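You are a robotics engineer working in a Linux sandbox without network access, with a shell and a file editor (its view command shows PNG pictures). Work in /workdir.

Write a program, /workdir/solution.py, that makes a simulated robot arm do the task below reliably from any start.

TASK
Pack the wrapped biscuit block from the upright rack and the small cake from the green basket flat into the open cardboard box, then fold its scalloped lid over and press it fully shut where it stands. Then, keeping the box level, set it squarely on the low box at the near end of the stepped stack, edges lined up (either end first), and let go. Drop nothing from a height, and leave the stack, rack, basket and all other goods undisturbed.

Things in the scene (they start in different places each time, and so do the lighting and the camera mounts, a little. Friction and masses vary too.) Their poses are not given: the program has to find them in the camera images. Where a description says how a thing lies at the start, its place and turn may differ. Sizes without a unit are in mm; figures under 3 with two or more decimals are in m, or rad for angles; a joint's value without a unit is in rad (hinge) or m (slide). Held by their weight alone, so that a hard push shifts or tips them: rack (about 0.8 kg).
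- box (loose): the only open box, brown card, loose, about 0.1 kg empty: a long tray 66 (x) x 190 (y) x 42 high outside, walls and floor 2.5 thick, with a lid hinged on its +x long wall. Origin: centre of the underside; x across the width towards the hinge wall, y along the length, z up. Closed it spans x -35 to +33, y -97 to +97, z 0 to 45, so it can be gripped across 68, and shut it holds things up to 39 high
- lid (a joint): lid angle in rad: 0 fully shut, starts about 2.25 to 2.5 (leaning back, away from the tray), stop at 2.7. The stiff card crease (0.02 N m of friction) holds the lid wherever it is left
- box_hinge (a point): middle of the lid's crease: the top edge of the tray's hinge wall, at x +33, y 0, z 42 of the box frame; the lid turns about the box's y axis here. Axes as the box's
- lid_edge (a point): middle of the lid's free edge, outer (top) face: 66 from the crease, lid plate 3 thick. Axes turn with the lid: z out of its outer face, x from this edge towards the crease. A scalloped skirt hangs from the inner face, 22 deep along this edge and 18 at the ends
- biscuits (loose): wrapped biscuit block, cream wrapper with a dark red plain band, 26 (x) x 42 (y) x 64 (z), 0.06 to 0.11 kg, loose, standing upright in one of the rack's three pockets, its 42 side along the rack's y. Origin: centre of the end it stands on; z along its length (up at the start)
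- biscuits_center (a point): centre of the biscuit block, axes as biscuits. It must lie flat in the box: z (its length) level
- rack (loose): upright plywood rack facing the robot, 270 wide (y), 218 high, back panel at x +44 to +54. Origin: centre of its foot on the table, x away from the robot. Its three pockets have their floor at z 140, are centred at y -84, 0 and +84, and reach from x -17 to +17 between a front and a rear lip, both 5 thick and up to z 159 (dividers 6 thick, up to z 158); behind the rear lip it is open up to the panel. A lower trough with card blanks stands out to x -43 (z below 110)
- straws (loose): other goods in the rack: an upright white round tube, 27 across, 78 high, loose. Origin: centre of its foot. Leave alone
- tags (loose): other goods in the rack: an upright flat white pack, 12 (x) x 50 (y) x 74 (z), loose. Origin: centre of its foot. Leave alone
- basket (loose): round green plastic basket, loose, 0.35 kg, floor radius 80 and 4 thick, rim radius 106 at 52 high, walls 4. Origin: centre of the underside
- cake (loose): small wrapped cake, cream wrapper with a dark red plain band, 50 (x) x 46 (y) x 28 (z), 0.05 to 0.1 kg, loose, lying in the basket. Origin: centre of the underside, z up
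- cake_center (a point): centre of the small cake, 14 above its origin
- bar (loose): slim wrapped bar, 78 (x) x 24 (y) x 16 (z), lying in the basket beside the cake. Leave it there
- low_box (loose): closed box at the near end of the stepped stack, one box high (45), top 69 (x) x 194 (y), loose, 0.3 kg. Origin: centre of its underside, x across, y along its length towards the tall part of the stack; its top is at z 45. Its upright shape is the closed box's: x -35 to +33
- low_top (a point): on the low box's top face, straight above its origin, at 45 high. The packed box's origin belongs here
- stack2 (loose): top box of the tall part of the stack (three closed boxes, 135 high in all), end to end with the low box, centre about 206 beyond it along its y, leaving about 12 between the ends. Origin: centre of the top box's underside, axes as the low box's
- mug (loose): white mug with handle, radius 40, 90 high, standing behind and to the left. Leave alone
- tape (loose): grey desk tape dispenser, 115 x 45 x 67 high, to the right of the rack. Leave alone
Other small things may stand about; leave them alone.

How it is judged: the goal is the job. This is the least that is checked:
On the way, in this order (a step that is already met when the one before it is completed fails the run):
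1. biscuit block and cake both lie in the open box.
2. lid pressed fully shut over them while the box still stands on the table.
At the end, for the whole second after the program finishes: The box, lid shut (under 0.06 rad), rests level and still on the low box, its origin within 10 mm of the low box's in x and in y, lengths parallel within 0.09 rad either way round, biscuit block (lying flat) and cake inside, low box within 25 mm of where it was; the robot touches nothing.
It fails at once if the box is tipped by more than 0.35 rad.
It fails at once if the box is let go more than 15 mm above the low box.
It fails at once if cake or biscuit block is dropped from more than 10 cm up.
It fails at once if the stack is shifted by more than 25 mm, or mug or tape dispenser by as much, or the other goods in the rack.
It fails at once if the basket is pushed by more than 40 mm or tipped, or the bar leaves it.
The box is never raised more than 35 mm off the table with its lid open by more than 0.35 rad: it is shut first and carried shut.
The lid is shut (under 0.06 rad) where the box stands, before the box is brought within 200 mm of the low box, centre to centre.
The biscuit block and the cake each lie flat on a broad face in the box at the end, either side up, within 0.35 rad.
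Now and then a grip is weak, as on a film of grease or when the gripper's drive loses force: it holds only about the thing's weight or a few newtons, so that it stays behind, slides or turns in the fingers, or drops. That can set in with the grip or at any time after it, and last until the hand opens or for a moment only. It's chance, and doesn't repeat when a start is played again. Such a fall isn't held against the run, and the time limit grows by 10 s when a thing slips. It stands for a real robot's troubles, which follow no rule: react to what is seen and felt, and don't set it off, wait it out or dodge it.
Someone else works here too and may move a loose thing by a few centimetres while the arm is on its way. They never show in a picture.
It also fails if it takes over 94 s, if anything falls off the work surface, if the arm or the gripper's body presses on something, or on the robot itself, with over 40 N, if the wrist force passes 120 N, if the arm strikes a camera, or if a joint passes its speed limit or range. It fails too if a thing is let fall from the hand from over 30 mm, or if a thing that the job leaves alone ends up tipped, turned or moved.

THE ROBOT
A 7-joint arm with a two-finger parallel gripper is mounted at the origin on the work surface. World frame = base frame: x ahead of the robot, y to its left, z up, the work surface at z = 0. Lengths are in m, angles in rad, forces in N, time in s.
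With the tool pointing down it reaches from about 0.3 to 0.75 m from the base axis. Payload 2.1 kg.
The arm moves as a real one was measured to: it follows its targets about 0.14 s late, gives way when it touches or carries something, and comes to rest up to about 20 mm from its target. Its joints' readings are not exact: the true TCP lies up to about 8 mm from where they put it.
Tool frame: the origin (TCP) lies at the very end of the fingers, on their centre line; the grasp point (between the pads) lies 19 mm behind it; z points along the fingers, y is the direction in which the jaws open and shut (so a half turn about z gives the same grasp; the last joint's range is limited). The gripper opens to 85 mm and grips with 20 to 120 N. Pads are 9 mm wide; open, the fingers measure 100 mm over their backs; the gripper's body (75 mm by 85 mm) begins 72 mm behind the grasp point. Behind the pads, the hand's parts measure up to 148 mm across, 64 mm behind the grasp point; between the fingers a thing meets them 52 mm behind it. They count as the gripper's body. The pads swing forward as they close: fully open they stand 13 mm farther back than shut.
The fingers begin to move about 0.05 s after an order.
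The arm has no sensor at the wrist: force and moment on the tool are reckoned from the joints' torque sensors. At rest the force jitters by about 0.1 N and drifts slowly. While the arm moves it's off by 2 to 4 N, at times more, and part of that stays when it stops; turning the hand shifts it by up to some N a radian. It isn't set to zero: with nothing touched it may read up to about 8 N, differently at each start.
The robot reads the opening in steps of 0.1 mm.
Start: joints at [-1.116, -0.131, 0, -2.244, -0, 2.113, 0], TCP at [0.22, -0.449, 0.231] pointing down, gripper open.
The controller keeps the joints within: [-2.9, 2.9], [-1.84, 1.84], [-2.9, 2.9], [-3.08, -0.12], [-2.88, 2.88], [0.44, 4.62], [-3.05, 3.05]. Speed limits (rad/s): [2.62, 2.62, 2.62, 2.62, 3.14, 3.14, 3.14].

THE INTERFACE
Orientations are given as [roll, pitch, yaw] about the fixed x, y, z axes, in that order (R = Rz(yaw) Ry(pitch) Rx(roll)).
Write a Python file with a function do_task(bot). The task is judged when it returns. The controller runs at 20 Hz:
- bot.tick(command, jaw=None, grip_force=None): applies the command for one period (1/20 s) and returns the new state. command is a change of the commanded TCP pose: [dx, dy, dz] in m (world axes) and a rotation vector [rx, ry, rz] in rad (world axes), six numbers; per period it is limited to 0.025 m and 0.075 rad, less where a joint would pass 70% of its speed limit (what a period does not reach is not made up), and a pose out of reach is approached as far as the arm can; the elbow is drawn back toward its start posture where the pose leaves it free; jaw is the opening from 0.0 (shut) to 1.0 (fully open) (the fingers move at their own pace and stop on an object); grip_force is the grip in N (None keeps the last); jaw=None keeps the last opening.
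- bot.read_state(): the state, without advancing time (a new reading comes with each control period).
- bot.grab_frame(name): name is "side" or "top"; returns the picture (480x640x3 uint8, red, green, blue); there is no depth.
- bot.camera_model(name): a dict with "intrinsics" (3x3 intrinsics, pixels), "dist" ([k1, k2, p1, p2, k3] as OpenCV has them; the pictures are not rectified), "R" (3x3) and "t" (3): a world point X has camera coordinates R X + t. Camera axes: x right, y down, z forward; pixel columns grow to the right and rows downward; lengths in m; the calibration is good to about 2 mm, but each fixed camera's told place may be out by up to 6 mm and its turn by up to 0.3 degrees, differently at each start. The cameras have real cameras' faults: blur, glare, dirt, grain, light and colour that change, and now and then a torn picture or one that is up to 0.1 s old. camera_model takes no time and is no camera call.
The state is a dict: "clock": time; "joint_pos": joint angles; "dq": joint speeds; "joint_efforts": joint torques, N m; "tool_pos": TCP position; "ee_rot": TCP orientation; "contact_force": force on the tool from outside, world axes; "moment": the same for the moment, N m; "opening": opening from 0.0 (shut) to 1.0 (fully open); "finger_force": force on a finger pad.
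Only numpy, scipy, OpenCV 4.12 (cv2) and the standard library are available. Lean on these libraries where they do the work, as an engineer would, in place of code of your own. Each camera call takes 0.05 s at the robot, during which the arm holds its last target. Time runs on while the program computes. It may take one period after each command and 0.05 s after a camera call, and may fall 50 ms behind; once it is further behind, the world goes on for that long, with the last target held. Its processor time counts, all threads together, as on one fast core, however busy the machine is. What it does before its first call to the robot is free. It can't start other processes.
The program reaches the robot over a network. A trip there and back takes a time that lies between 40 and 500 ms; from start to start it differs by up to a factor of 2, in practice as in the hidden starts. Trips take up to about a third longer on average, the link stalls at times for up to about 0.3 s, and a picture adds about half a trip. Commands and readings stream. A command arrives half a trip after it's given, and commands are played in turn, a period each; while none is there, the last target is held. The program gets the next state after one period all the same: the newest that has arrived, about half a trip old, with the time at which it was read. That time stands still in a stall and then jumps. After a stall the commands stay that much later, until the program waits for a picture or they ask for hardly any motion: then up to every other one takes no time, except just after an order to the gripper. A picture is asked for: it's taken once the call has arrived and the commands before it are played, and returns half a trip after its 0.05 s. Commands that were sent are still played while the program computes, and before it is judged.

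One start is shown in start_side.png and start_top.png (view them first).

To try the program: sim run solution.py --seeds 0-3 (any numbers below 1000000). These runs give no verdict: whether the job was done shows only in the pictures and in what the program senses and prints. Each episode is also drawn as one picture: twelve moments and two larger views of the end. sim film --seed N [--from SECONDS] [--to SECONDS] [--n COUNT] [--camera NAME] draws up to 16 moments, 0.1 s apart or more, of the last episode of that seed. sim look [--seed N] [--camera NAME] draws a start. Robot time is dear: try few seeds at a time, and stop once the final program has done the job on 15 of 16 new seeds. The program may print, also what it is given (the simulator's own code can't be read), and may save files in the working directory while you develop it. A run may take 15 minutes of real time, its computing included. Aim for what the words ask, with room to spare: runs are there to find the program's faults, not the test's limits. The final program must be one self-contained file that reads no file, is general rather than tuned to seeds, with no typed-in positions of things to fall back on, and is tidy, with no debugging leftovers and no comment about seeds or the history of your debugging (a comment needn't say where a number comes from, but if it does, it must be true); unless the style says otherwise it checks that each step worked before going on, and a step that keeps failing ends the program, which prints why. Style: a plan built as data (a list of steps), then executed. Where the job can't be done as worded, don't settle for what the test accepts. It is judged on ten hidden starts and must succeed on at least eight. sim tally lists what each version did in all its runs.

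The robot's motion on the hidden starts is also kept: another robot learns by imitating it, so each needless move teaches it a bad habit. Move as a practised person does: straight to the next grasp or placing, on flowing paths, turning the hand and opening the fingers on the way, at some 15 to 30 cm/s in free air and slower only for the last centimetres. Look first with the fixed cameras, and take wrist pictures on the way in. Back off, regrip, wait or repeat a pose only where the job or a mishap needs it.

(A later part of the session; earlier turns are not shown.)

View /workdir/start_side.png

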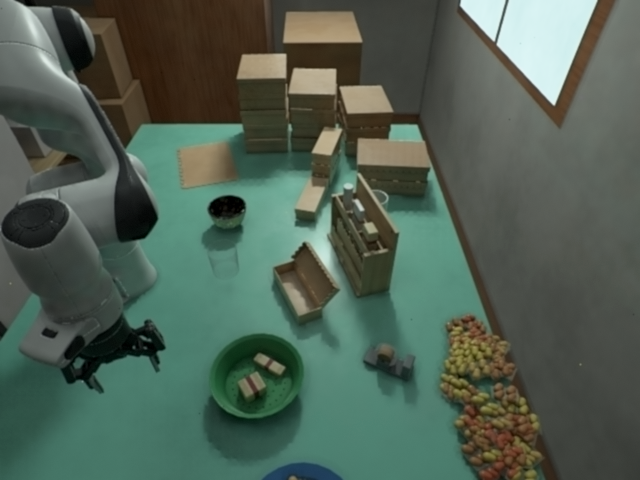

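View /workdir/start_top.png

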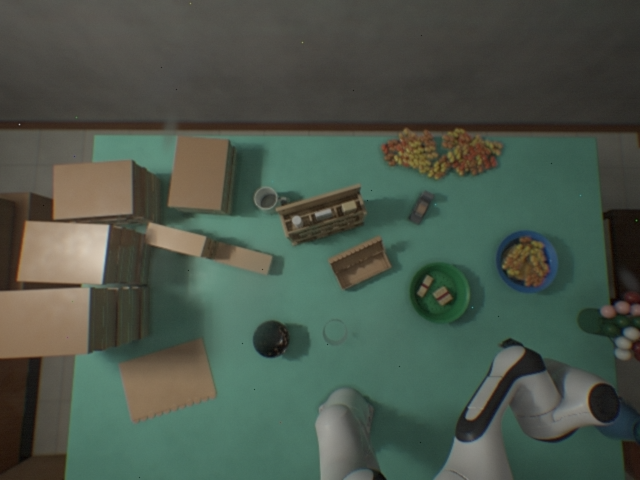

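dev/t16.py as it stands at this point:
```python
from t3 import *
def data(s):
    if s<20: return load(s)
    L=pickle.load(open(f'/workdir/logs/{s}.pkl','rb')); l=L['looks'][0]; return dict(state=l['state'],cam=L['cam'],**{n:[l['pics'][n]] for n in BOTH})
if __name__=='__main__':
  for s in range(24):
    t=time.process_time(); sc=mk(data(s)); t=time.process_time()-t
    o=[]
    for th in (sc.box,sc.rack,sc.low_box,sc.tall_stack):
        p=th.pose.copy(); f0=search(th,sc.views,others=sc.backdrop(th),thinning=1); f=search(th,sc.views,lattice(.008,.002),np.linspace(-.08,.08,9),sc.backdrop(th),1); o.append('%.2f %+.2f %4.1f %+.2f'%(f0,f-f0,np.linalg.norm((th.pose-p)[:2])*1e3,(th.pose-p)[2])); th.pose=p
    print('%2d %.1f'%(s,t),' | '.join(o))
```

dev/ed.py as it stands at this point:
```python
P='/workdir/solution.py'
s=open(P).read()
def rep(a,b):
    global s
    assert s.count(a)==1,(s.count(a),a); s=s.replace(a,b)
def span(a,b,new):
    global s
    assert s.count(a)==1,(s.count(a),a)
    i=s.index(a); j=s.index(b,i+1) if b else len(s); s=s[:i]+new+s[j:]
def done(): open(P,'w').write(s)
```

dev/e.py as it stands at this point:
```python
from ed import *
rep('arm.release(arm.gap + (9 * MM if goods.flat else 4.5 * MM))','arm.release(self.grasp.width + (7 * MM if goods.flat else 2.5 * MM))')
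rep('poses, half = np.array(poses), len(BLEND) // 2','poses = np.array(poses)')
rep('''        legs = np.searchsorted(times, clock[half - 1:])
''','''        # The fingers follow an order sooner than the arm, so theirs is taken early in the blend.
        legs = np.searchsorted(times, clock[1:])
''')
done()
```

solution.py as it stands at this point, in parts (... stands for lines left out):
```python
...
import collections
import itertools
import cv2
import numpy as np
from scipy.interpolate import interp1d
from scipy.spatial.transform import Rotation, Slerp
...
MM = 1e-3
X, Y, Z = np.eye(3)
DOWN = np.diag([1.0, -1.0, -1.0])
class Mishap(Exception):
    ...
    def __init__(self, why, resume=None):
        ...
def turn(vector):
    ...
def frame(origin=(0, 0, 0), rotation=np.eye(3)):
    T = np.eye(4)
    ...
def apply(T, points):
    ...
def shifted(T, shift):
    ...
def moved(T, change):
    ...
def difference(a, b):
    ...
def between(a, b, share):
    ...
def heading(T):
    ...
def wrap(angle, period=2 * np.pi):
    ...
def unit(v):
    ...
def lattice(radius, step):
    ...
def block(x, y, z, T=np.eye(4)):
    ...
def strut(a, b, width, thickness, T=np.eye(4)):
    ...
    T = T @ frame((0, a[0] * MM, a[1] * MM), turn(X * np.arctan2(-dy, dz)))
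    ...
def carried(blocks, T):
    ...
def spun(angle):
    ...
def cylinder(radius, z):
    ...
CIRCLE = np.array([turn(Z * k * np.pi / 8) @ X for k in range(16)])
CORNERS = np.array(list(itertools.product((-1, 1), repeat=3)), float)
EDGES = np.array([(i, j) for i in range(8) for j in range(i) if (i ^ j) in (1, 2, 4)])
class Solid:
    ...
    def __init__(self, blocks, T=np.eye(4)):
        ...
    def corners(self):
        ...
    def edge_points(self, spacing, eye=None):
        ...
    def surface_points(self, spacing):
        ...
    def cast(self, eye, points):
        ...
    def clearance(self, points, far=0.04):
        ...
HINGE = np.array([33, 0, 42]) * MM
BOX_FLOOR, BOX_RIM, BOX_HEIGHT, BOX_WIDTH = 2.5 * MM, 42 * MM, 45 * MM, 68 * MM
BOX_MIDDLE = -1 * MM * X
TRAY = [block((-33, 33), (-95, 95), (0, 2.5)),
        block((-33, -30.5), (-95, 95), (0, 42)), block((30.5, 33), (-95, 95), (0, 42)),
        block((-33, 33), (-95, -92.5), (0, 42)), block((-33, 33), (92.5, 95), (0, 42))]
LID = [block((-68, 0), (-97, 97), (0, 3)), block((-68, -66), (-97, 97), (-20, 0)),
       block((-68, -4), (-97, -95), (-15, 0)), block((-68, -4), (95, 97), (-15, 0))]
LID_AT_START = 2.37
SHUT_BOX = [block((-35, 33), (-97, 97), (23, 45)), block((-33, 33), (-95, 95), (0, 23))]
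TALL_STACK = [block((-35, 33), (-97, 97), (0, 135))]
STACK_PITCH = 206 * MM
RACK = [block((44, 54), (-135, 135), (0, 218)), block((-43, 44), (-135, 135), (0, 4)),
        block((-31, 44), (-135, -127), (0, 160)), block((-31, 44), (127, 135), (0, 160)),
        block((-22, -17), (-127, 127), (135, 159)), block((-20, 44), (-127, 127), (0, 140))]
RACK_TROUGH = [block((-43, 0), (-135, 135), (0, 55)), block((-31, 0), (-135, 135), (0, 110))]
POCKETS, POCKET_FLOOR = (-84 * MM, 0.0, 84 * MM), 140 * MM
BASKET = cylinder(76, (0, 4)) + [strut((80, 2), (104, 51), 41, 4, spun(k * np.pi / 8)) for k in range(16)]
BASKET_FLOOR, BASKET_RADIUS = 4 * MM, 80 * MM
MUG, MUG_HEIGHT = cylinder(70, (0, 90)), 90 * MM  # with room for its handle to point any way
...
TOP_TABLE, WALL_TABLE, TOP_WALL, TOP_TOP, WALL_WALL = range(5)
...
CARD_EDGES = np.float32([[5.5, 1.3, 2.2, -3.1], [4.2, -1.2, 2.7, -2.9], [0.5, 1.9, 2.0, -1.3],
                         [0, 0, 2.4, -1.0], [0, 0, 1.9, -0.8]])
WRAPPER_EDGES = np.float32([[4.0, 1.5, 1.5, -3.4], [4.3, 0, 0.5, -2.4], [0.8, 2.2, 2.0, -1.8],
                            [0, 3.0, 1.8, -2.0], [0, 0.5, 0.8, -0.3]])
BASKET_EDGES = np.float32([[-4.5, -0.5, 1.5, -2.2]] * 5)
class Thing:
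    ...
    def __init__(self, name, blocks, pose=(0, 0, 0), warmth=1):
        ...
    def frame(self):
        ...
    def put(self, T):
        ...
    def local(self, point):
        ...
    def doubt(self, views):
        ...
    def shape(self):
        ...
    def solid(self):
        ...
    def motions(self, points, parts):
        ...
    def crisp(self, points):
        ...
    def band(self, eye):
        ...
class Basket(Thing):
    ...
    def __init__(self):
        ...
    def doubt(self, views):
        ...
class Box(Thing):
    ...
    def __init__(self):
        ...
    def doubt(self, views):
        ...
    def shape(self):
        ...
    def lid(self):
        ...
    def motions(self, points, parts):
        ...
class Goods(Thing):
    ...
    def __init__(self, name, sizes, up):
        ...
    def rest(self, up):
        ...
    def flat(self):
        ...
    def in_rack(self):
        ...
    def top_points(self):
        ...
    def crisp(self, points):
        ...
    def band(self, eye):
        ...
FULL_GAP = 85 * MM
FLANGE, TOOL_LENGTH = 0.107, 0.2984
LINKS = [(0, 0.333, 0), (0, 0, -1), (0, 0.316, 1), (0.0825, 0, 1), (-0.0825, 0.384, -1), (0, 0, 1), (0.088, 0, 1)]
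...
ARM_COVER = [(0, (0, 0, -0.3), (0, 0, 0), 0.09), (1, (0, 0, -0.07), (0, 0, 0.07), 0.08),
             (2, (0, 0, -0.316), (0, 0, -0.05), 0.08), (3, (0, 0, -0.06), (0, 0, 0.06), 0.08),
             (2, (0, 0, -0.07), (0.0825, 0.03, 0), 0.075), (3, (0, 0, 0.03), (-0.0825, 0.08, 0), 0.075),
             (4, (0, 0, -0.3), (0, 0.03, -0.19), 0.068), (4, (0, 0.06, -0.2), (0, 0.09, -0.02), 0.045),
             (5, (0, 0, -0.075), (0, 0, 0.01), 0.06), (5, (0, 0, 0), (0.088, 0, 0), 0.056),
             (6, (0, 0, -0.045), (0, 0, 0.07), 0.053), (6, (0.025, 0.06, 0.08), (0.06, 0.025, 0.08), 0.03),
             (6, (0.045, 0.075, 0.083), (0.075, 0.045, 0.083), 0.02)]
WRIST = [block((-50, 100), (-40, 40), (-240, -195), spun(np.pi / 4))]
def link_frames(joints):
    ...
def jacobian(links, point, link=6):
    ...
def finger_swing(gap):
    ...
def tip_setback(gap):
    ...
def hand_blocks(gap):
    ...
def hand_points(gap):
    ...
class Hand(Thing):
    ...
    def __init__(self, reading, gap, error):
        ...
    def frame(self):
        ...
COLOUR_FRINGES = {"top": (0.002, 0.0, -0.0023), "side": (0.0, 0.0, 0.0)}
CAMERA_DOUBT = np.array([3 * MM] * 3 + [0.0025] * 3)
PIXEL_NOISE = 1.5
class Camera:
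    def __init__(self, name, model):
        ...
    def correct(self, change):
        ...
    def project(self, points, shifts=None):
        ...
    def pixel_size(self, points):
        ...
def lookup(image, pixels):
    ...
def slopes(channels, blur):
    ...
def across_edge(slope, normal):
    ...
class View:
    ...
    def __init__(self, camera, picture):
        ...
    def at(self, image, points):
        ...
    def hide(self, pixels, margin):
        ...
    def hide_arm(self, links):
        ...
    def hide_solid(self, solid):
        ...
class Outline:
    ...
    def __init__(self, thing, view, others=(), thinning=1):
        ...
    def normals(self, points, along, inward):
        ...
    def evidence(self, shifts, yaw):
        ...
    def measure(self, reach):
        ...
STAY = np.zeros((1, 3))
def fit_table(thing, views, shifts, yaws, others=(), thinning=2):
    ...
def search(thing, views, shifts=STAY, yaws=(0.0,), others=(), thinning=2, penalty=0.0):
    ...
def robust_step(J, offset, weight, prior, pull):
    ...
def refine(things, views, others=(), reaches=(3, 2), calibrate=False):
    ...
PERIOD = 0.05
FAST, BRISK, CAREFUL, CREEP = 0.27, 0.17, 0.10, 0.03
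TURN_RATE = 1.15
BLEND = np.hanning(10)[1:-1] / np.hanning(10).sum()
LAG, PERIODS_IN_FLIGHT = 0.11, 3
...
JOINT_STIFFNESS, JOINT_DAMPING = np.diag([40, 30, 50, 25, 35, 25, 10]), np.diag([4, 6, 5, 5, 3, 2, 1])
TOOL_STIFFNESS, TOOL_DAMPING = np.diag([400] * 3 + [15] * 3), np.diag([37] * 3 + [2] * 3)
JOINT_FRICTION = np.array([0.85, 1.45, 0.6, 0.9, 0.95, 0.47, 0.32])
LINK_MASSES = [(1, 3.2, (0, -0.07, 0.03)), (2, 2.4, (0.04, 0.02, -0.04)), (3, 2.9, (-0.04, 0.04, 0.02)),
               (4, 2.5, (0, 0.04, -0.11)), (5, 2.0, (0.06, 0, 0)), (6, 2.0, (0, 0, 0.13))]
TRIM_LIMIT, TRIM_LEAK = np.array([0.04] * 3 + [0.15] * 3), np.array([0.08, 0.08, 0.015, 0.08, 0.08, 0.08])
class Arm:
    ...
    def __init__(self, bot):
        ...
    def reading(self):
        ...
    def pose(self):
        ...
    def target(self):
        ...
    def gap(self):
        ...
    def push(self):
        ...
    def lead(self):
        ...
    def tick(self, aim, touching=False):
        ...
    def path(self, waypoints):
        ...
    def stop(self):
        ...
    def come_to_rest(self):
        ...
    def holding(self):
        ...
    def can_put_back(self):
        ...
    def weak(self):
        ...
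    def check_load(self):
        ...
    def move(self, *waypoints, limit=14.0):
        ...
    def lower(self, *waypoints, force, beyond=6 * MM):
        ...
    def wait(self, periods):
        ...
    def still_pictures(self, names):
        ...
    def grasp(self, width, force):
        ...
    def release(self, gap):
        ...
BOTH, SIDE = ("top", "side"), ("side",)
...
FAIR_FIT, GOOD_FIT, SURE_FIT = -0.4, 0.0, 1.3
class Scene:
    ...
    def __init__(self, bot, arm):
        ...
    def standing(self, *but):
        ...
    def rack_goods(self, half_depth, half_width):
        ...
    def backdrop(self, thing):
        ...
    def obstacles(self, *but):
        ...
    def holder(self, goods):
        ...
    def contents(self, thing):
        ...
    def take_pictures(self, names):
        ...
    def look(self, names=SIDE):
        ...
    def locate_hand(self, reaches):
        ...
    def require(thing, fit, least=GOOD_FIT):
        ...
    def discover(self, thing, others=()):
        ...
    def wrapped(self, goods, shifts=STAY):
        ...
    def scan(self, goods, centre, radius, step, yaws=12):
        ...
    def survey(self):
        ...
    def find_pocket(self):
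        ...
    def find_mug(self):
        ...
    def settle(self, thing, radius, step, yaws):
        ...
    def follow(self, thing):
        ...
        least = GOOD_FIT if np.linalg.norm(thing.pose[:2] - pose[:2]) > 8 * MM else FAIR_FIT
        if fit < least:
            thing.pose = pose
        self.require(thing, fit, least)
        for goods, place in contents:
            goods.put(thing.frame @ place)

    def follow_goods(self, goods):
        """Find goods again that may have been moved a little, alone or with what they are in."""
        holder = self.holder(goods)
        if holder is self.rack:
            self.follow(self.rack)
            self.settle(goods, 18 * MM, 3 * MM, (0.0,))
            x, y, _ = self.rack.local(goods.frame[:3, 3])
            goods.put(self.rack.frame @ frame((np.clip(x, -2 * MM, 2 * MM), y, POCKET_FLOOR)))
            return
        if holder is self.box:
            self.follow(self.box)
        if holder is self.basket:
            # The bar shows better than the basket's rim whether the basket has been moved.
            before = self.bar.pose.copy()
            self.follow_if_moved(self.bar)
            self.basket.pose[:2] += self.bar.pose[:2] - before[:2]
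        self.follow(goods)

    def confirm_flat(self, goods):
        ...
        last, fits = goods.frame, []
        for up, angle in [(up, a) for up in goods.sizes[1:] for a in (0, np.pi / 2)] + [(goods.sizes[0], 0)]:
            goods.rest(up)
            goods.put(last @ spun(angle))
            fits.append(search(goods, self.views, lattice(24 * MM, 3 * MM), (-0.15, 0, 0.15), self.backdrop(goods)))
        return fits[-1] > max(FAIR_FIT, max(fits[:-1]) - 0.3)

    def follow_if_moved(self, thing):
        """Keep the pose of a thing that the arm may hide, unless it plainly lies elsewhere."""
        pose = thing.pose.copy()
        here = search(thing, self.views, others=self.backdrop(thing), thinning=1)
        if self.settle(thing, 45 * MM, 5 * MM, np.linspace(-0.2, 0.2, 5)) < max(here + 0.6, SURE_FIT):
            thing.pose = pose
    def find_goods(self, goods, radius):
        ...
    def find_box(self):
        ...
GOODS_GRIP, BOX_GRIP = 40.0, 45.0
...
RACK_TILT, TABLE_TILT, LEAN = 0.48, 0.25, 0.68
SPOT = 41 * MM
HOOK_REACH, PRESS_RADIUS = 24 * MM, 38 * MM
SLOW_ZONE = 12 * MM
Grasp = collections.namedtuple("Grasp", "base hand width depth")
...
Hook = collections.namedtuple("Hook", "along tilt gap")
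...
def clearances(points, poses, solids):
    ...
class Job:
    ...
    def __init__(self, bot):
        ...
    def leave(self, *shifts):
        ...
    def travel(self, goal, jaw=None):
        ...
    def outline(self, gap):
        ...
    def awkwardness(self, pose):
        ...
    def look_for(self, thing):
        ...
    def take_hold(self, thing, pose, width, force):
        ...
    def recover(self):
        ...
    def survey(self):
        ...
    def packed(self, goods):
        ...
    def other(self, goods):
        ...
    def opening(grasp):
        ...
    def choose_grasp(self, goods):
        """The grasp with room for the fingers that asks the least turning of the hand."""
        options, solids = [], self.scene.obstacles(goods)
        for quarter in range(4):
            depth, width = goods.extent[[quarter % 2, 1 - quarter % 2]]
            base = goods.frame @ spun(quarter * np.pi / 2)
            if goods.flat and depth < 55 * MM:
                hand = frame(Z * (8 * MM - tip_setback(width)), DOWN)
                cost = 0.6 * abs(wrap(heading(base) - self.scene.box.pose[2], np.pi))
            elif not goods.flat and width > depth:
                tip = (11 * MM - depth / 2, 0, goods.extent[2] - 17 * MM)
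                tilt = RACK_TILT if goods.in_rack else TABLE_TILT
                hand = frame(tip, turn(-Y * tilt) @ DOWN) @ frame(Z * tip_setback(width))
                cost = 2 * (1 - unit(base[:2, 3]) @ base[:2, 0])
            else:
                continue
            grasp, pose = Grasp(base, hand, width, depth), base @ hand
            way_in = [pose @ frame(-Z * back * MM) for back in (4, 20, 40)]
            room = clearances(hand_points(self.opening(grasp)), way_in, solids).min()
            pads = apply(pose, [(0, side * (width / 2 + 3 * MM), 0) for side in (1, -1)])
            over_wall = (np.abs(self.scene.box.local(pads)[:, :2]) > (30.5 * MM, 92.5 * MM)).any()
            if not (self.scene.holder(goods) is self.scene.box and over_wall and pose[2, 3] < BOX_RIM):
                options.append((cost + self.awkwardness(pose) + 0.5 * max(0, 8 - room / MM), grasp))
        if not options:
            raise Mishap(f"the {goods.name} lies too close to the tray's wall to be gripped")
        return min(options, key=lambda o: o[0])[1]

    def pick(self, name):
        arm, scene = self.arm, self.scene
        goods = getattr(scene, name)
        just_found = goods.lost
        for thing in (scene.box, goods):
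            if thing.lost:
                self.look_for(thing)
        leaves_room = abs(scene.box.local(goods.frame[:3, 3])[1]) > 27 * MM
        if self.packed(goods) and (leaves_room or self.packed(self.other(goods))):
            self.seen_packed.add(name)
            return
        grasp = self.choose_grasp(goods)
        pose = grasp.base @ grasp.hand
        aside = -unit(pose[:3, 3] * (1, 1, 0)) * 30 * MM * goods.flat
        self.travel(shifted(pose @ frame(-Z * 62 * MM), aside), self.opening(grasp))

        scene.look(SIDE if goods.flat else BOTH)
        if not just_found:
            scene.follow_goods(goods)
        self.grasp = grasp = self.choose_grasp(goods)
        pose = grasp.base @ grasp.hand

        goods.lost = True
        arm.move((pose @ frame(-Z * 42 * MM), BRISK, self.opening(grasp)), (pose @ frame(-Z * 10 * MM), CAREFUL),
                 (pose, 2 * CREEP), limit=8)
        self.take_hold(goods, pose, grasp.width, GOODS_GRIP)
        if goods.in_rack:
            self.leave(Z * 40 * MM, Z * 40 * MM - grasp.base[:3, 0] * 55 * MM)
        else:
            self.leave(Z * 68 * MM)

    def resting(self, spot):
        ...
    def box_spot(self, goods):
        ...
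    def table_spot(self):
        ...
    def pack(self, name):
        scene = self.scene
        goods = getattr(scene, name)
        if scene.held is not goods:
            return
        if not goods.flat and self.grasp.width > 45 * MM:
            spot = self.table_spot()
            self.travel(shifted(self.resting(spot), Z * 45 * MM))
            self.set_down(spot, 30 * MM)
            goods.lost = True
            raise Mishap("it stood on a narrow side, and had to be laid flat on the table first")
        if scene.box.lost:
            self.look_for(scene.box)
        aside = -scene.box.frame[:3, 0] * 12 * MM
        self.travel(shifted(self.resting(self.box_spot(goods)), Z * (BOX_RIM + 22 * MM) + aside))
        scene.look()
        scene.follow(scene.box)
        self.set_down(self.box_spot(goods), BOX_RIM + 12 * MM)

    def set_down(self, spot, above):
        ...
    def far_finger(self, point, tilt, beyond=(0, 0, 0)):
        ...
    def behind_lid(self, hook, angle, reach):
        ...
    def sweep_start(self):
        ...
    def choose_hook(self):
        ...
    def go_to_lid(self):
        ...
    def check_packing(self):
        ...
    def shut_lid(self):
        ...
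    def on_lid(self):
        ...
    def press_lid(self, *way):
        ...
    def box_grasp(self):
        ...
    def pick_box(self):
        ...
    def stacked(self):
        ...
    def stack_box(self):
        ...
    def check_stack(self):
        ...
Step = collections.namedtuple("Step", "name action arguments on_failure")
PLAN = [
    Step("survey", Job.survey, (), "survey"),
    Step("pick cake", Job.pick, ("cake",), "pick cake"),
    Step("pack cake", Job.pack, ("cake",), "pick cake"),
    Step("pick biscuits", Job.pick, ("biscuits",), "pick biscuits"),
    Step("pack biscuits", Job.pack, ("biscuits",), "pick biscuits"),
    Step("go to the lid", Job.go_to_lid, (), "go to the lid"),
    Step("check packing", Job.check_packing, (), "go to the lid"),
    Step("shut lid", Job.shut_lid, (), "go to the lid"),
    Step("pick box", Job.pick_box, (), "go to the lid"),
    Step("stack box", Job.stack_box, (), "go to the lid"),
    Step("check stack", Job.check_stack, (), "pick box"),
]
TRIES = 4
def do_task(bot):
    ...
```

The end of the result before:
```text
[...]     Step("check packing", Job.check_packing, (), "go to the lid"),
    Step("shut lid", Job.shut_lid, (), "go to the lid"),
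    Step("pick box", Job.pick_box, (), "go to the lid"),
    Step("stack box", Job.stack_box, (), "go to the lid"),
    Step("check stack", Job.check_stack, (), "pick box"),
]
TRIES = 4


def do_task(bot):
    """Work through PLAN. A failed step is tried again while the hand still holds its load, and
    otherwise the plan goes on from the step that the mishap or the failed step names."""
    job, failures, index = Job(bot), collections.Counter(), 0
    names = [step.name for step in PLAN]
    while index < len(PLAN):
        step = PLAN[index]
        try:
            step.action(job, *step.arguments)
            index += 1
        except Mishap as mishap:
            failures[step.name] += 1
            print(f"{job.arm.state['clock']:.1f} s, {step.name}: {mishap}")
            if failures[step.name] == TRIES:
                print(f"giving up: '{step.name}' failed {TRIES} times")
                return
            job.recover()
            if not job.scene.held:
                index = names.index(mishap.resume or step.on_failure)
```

```bash
cd /workdir/dev && export OMP_NUM_THREADS=1 OPENBLAS_NUM_THREADS=1 && cat > t24.py <<'E'
from t16 import *
import os
if not os.path.exists('sc2.pkl'):
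    S=[]
    for s in range(28):
        sc=mk(data(s)); patch=lattice(8*MM,4*MM)+Z*.204; tops=apply(sc.rack.frame,[patch+Y*y for y in POCKETS]); a,b=(v.at(v.yellow,tops).mean(1) for v in sc.views); k=np.sort(2*a+b); print(s,'pocket margin %.2f'%(k[2]-k[1]),np.sort(a),np.sort(b))
        sc.views=[]; sc.arm=None; S.append(sc)
    pickle.dump(S,open('sc2.pkl','wb'))
S=pickle.load(open('sc2.pkl','rb'))
class Bot:
    def read_state(s): return load(0)['state']
class A(Arm):
    def move(s,*w,limit=0): s.paths.append(s.path(w)); s.aim,s.jaw=s.paths[-1][-1]; s.state=dict(s.state,opening=s.jaw/FULL_GAP)
    def lower(s,*w,**k): s.move(*w); return 0
    def grasp(s,w,f): s.jaw=w; s.state=dict(s.state,opening=w/FULL_GAP)
    def release(s,g): s.jaw=g
for n in ('look','follow','follow_goods','follow_if_moved'): setattr(Scene,n,lambda *a:None)
allc=[]
for s,sc in enumerate(S):
    j=Job.__new__(Job); j.arm=sc.arm=A(Bot()); j.arm.paths=[]; j.scene=sc; j.grasp,j.way_out,j.seen_packed=None,[],set()
    j.pick('cake'); pts=j.outline(j.arm.gap); j.pack('cake'); P=[T for T,_ in j.arm.paths[2]]; W=np.concatenate([apply(T,pts) for T in P]); p=sc.box.pose.copy(); c=[]
    for a in np.arange(12)*np.pi/6:
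        sc.box.pose=p+[.035*np.cos(a),.035*np.sin(a),0,0]; c.append(sc.box.solid().clearance(W)*1e3)
    sc.box.pose=p; allc+=c
    rot=[np.linalg.norm(difference(q[-1][0],q[0][0])[3:]) for q in j.arm.paths]
    print('%2d'%s,np.round(c).astype(int),'top %.0f'%(max(T[2,3] for T in P)*1e3),'turn %.1f %.1f'%(rot[0],rot[2]),'t %.1f'%(len(P)*.05))
print([(np.array(allc)<k).mean() for k in (0,3)])
E
python3 t24.py
```

```text
0 pocket margin 0.50 [0.041 0.058 0.234] [0.047 0.084 0.195]
1 pocket margin 0.50 [0.034 0.039 0.212] [0.029 0.046 0.193]
2 pocket margin 0.48 [0.106 0.12  0.298] [-0.003  0.035  0.128]
3 pocket margin 0.45 [0.04  0.062 0.24 ] [0.111 0.18  0.23 ]
4 pocket margin 0.43 [0.087 0.101 0.292] [0.158 0.224 0.244]
5 pocket margin 0.41 [-0.022 -0.014  0.163] [0.017 0.024 0.083]
6 pocket margin 0.36 [0.102 0.122 0.241] [0.067 0.084 0.192]
7 pocket margin 0.48 [0.071 0.09  0.278] [0.047 0.089 0.156]
8 pocket margin 0.46 [0.071 0.086 0.26 ] [0.032 0.062 0.141]
9 pocket margin 0.43 [0.038 0.059 0.259] [-0.009  0.005  0.04 ]
10 pocket margin 0.40 [0.048 0.064 0.221] [0.045 0.045 0.127]
11 pocket margin 0.32 [0.088 0.122 0.257] [0.045 0.065 0.1  ]
12 pocket margin 0.46 [0.066 0.085 0.247] [0.046 0.074 0.184]
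13 pocket margin 0.46 [0.074 0.089 0.274] [0.03  0.045 0.121]
14 pocket margin 0.44 [0.052 0.068 0.257] [0.008 0.031 0.074]
15 pocket margin 0.54 [0.061 0.065 0.265] [0.058 0.06  0.203]
16 pocket margin 0.43 [0.087 0.104 0.258] [0.043 0.072 0.167]
17 pocket margin 0.45 [0.054 0.066 0.239] [0.064 0.136 0.212]
18 pocket margin 0.40 [0.017 0.035 0.217] [0.026 0.03  0.063]
19 pocket margin 0.42 [0.06  0.087 0.243] [0.036 0.062 0.143]
20 pocket margin 0.49 [-0.012  0.009  0.188] [0.04  0.064 0.167]
21 pocket margin 0.41 [0.105 0.122 0.274] [0.075 0.085 0.183]
22 pocket margin 0.55 [0.043 0.06  0.252] [0.017 0.045 0.18 ]
23 pocket margin 0.37 [0.135 0.158 0.301] [0.04  0.051 0.127]
24 pocket margin 0.42 [0.161 0.182 0.346] [0.089 0.117 0.185]
25 pocket margin 0.43 [0.045 0.06  0.219] [0.08  0.123 0.201]
26 pocket margin 0.34 [-0.018 -0.004  0.165] [0.012 0.018 0.047]
27 pocket margin 0.54 [0.093 0.105 0.303] [0.037 0.055 0.18 ]
 0 [25 25 25 16  5  4 -1  4 10 20 26 24] top 86 turn 0.5 1.6 t 2.1
 1 [25 25 25 22  8  1  1  3 13 25 25 25] top 77 turn 0.7 2.0 t 2.6
 2 [25 24 23  9  0 -1  5 13 25 25 25 25] top 76 turn 0.2 0.5 t 1.8
 3 [25 25 25 22  8  2  4  6 14 25 25 25] top 77 turn 1.4 2.7 t 3.2
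 4 [25 24 24 22  9  3  8 11 18 25 25 25] top 76 turn 0.8 2.1 t 2.6
 5 [25 25 25 15  2 -1 -1  0 10 24 25 24] top 76 turn 0.5 1.5 t 2.2
 6 [25 25 25 14  4  2  5  4 13 24 25 25] top 86 turn 0.3 1.2 t 1.8
 7 [25 25 25 15  3  8  6 10 20 16 18 24] top 132 turn 1.1 0.0 t 1.8
 8 [25 24 25 15  4  0 -1  0  3 14 25 24] top 76 turn 1.4 2.5 t 3.0
 9 [25 25 25 16  4  3  7 15 24 25 25 24] top 76 turn 0.1 0.9 t 1.7
10 [25 25 25 13  2  1  1  3 15 24 25 25] top 76 turn 0.9 1.8 t 2.4
11 [25 24 25 18  4  0  1  2  7 20 26 24] top 86 turn 1.4 2.5 t 3.0
12 [25 25 25 13  2  0  1  2  6 17 26 25] top 102 turn 1.3 2.3 t 2.8
13 [25 25 25 14  2  0 -1  0  7 20 27 25] top 87 turn 1.3 2.4 t 2.8
14 [25 25 25 13  3  2  4 13 25 24 25 25] top 76 turn 0.2 0.7 t 1.7
15 [25 25 23  9  0  0  2  0  5 17 25 25] top 87 turn 1.0 1.8 t 2.4
16 [25 25 24 12  3  2  1  6 16 24 25 25] top 86 turn 0.5 1.4 t 2.0
17 [25 24 25 18  5 -1 -1  0  3 10 23 24] top 101 turn 1.3 0.1 t 1.9
18 [25 25 25 17  6  3  1  7 16 25 25 25] top 77 turn 0.0 1.1 t 2.4
19 [25 25 25 13  2 -1  0 -1  8 20 25 25] top 86 turn 0.5 1.4 t 2.2
20 [24 25 20  6  5  2  5 14 21 22 22 23] top 131 turn 0.9 1.5 t 2.2
21 [25 24 25 19  6  0  0  0  5 12 25 24] top 86 turn 0.8 2.0 t 2.5
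22 [25 24 25 18  6  0  1  2  7 19 25 25] top 76 turn 0.5 1.7 t 2.2
23 [25 25 25 14  3  1  0  2  9 22 26 25] top 77 turn 0.0 1.0 t 1.9
24 [25 25 25 16  4 -1 -1  1  8 20 26 25] top 77 turn 1.6 0.5 t 2.2
25 [25 25 25 15  1  0  1  8 20 25 25 24] top 76 turn 0.6 1.6 t 2.1
26 [25 25 25 25 13  4  4  7 15 24 25 25] top 77 turn 0.5 1.9 t 2.5
27 [25 25 25 11  4  1 -1 -1  7 18 25 25] top 101 turn 0.7 1.5 t 2.1
[np.float64(0.07142857142857142), np.float64(0.19345238095238096)]
```

```bash
cd /workdir/dev && export OMP_NUM_THREADS=1 OPENBLAS_NUM_THREADS=1 && cat > e.py <<'E'
from ed import *
rep('cost = 0.6 * abs(wrap(heading(base) - self.scene.box.pose[2], np.pi))','cost = abs(wrap(heading(base) - self.scene.box.pose[2]))')
rep('''        aside = -scene.box.frame[:3, 0] * 12 * MM
''','''        # Stay wide of the lid until the picture shows that nobody has moved the box.
        aside = -scene.box.frame[:3, 0] * 20 * MM
''')
rep('''        """The grasp with room for the fingers that asks the least turning of the hand."""''',
'''        """The grasp with room for the fingers that asks the least turning, now and on the way to the box."""''')
done()
E
python3 e.py; sed -i "s/    j.pick('cake');/    j.pick('cake'); g=j.grasp; rm=clearances(hand_points(j.opening(g)),[g.base@g.hand@frame(-Z*b*MM) for b in (4,20,40)],sc.obstacles()).min()*1e3;/; s/'t %.1f'%(len(P)\*.05))/'t %.1f room %.1f'%(len(P)*.05,rm))/" t24.py; python3 t24.py
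```

```text
 0 [25 25 25 18  6 -1  1  0  8 18 25 25] top 77 turn 1.0 0.0 t 1.8 room 15.7
 1 [24 25 24 25 16  5  3  9 19 25 25 25] top 76 turn 0.9 0.4 t 2.1 room 16.2
 2 [25 24 25 15  6  3  9 18 25 25 25 24] top 76 turn 0.2 0.5 t 1.8 room 16.2
 3 [25 25 25 25 14  5  7 12 20 25 25 25] top 76 turn 1.7 0.4 t 1.5 room 15.7
 4 [25 25 25 25 13  7 11 15 23 25 25 25] top 77 turn 0.8 0.5 t 1.9 room 15.7
 5 [24 25 25 21  8  1  0  3 15 25 25 25] top 76 turn 0.5 1.5 t 2.2 room 16.2
 6 [24 25 25 14  2  1  0  1  7 17 24 25] top 76 turn 0.3 1.2 t 1.8 room 14.7
 7 [25 25 25 21  8 12 12 16 21 16 18 25] top 132 turn 1.1 0.0 t 1.8 room 15.7
 8 [24 25 25 24 12  3  3  4 11 24 25 25] top 76 turn 1.7 0.6 t 2.0 room 16.2
 9 [24 25 25 22 10  7 11 20 25 25 25 25] top 76 turn 0.1 0.9 t 1.7 room 16.2
10 [25 25 25 17  6  1  5 10 23 25 25 25] top 77 turn 0.7 0.2 t 1.7 room 15.7
11 [24 25 25 23 10  0  4 -1  8 22 25 25] top 76 turn 1.7 0.6 t 2.0 room 12.9
12 [24 25 25 19  7  3 -1  0  0 13 25 25] top 86 turn 0.3 0.7 t 2.1 room 16.2
13 [24 25 25 19  5  0  0  1  5 18 25 25] top 76 turn 0.3 0.8 t 1.7 room 16.2
14 [24 25 25 19  8  5  8 17 24 25 24 25] top 76 turn 0.2 0.7 t 1.7 room 16.2
15 [25 24 25 16  7  1  5  4 12 24 25 24] top 86 turn 0.6 0.2 t 1.8 room 16.2
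16 [24 25 25 14  4  0  0  2 10 22 25 24] top 76 turn 0.5 1.4 t 2.0 room 16.2
17 [24 25 25 24 11  4  0  3  5 13 25 25] top 101 turn 1.3 0.1 t 1.9 room 16.2
18 [24 25 25 24 12  6  5 10 20 24 25 25] top 76 turn 1.6 0.5 t 2.4 room 13.6
19 [24 25 25 19  7  3  1  1 12 24 24 25] top 86 turn 0.5 1.4 t 2.2 room 10.7
20 [25 25 23 11 10  9 11 19 22 22 22 22] top 132 turn 0.7 0.0 t 2.0 room 15.7
21 [25 25 25 24 10  4  0  2  8 19 25 25] top 87 turn 0.7 0.4 t 2.1 room 15.7
22 [25 25 25 24 10  2  2  4 14 25 25 25] top 77 turn 1.0 0.1 t 1.9 room 15.7
23 [24 25 25 22  9  2  5  5 15 25 25 25] top 76 turn 1.6 0.6 t 1.9 room 14.1
24 [25 25 25 23 10  1  2  3 12 25 25 25] top 77 turn 1.6 0.5 t 2.2 room 15.7
25 [24 25 25 21  7  4  5 12 24 25 25 25] top 76 turn 0.6 1.6 t 2.1 room 16.2
26 [25 24 25 25 21  9  7 11 21 24 25 24] top 76 turn 1.1 0.4 t 1.5 room 15.6
27 [25 25 25 15  8  4  1  5 13 23 25 25] top 102 turn 0.9 0.1 t 1.8 room 15.7
[np.float64(0.023809523809523808), np.float64(0.1130952380952381)]
```

```bash
cd /workdir && cp solution.py dev/v4.py && sim run solution.py --seeds 100-103 | tee -a dev/final.log
```

```text
seed 100: ran (29.95 s, 0.96 s of it while the program computed)
  peaks (forces smoothed over 0.04 s; joint_speed as a share of its limit): {'wrist_N': 14.38, 'joint_speed': 0.52}
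  printed:
    done: the shut box is off the low box by +1.1 mm across, +0.5 mm along and +0.011 rad
seed 101: ran (29.16 s, 0.83 s of it while the program computed)
  peaks (forces smoothed over 0.04 s; joint_speed as a share of its limit): {'wrist_N': 11.11, 'joint_speed': 0.49}
  printed:
    done: the shut box is off the low box by +0.7 mm across, +1.3 mm along and +0.022 rad
seed 102: ran (28.22 s, 0.53 s of it while the program computed)
  peaks (forces smoothed over 0.04 s; joint_speed as a share of its limit): {'wrist_N': 13.36, 'joint_speed': 0.54}; upsets: ['box was moved 26 mm at 5.0 s']
  printed:
    done: the shut box is off the low box by +2.2 mm across, -0.2 mm along and +0.018 rad
seed 103: ran (34.61 s, 1.71 s of it while the program computed)
  peaks (forces smoothed over 0.04 s; joint_speed as a share of its limit): {'wrist_N': 19.12, 'joint_speed': 0.6}; upsets: ['box was moved 18 mm at 5.5 s']
  printed:
    15.3 s, pack biscuits: the box is not to be seen (fit -0.06)
    done: the shut box is off the low box by +1.2 mm across, -1.0 mm along and -0.015 rad
seed 100 drawn, picture: /workdir/pics/film_47_100.png
seed 101 drawn, picture: /workdir/pics/film_47_101.png
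seed 102 drawn, picture: /workdir/pics/film_47_102.png
seed 103 drawn, picture: /workdir/pics/film_47_103.png
4 run
```

View /workdir/pics/film_47_103.png

```bash
cd /workdir && sim look --seed 103 --camera side; sim tally | tail -2
```

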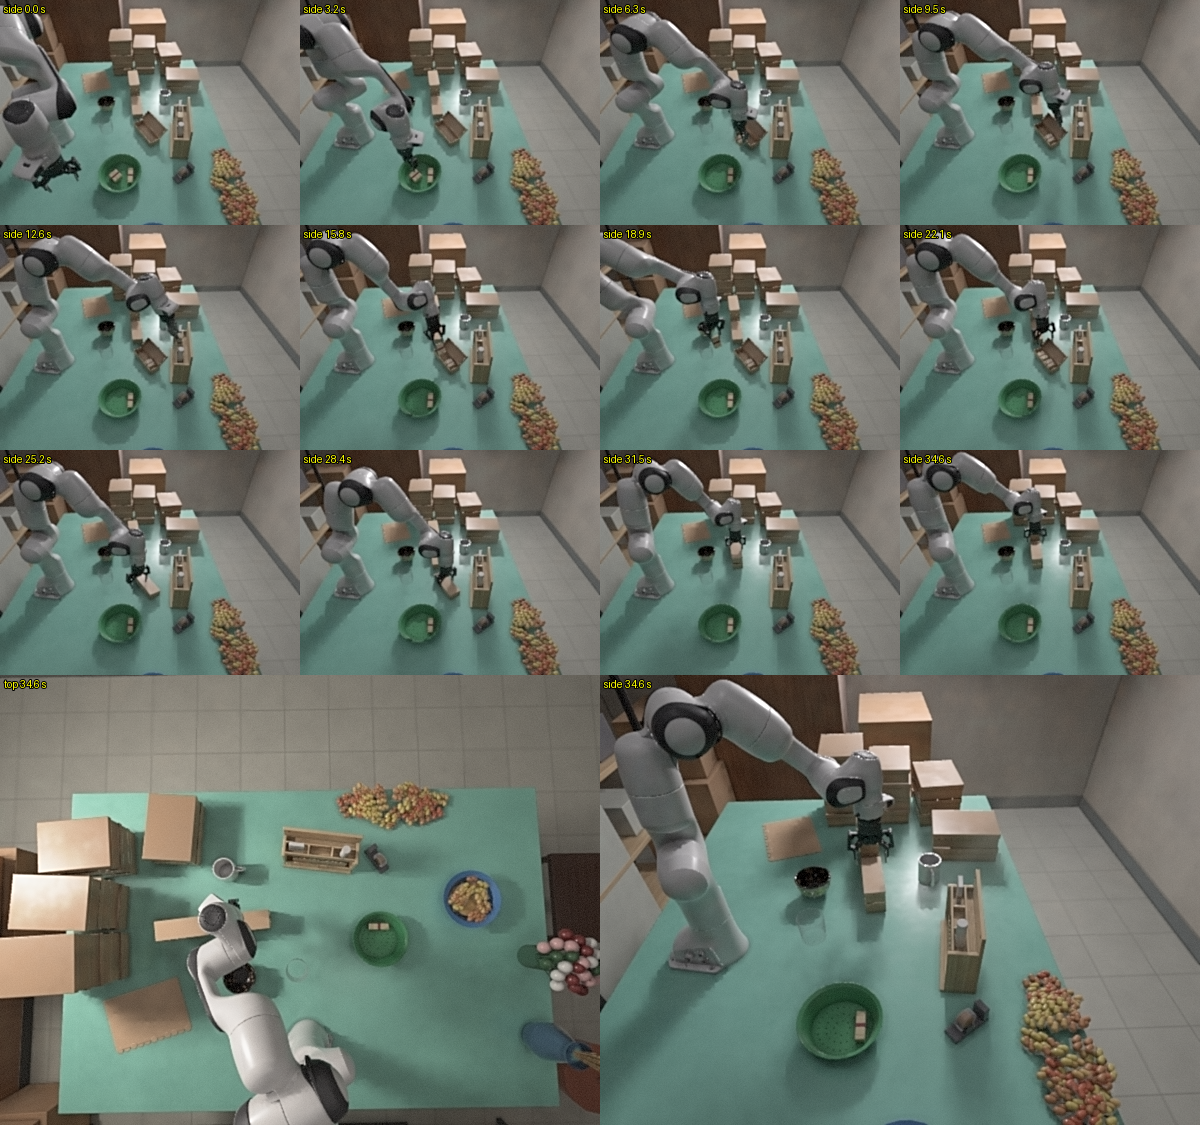

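```text
picture: /workdir/pics/look_4.png
version 15, dev/run.py: 1 runs, on seeds 26; peak wrist force 14 N, highest fall 0 mm, largest shift of a thing to be left alone 0 mm
version 16, solution.py as it stands: 4 runs, on seeds 100-103; peak wrist force 19 N, highest fall 0 mm, largest shift of a thing to be left alone 0 mm
```

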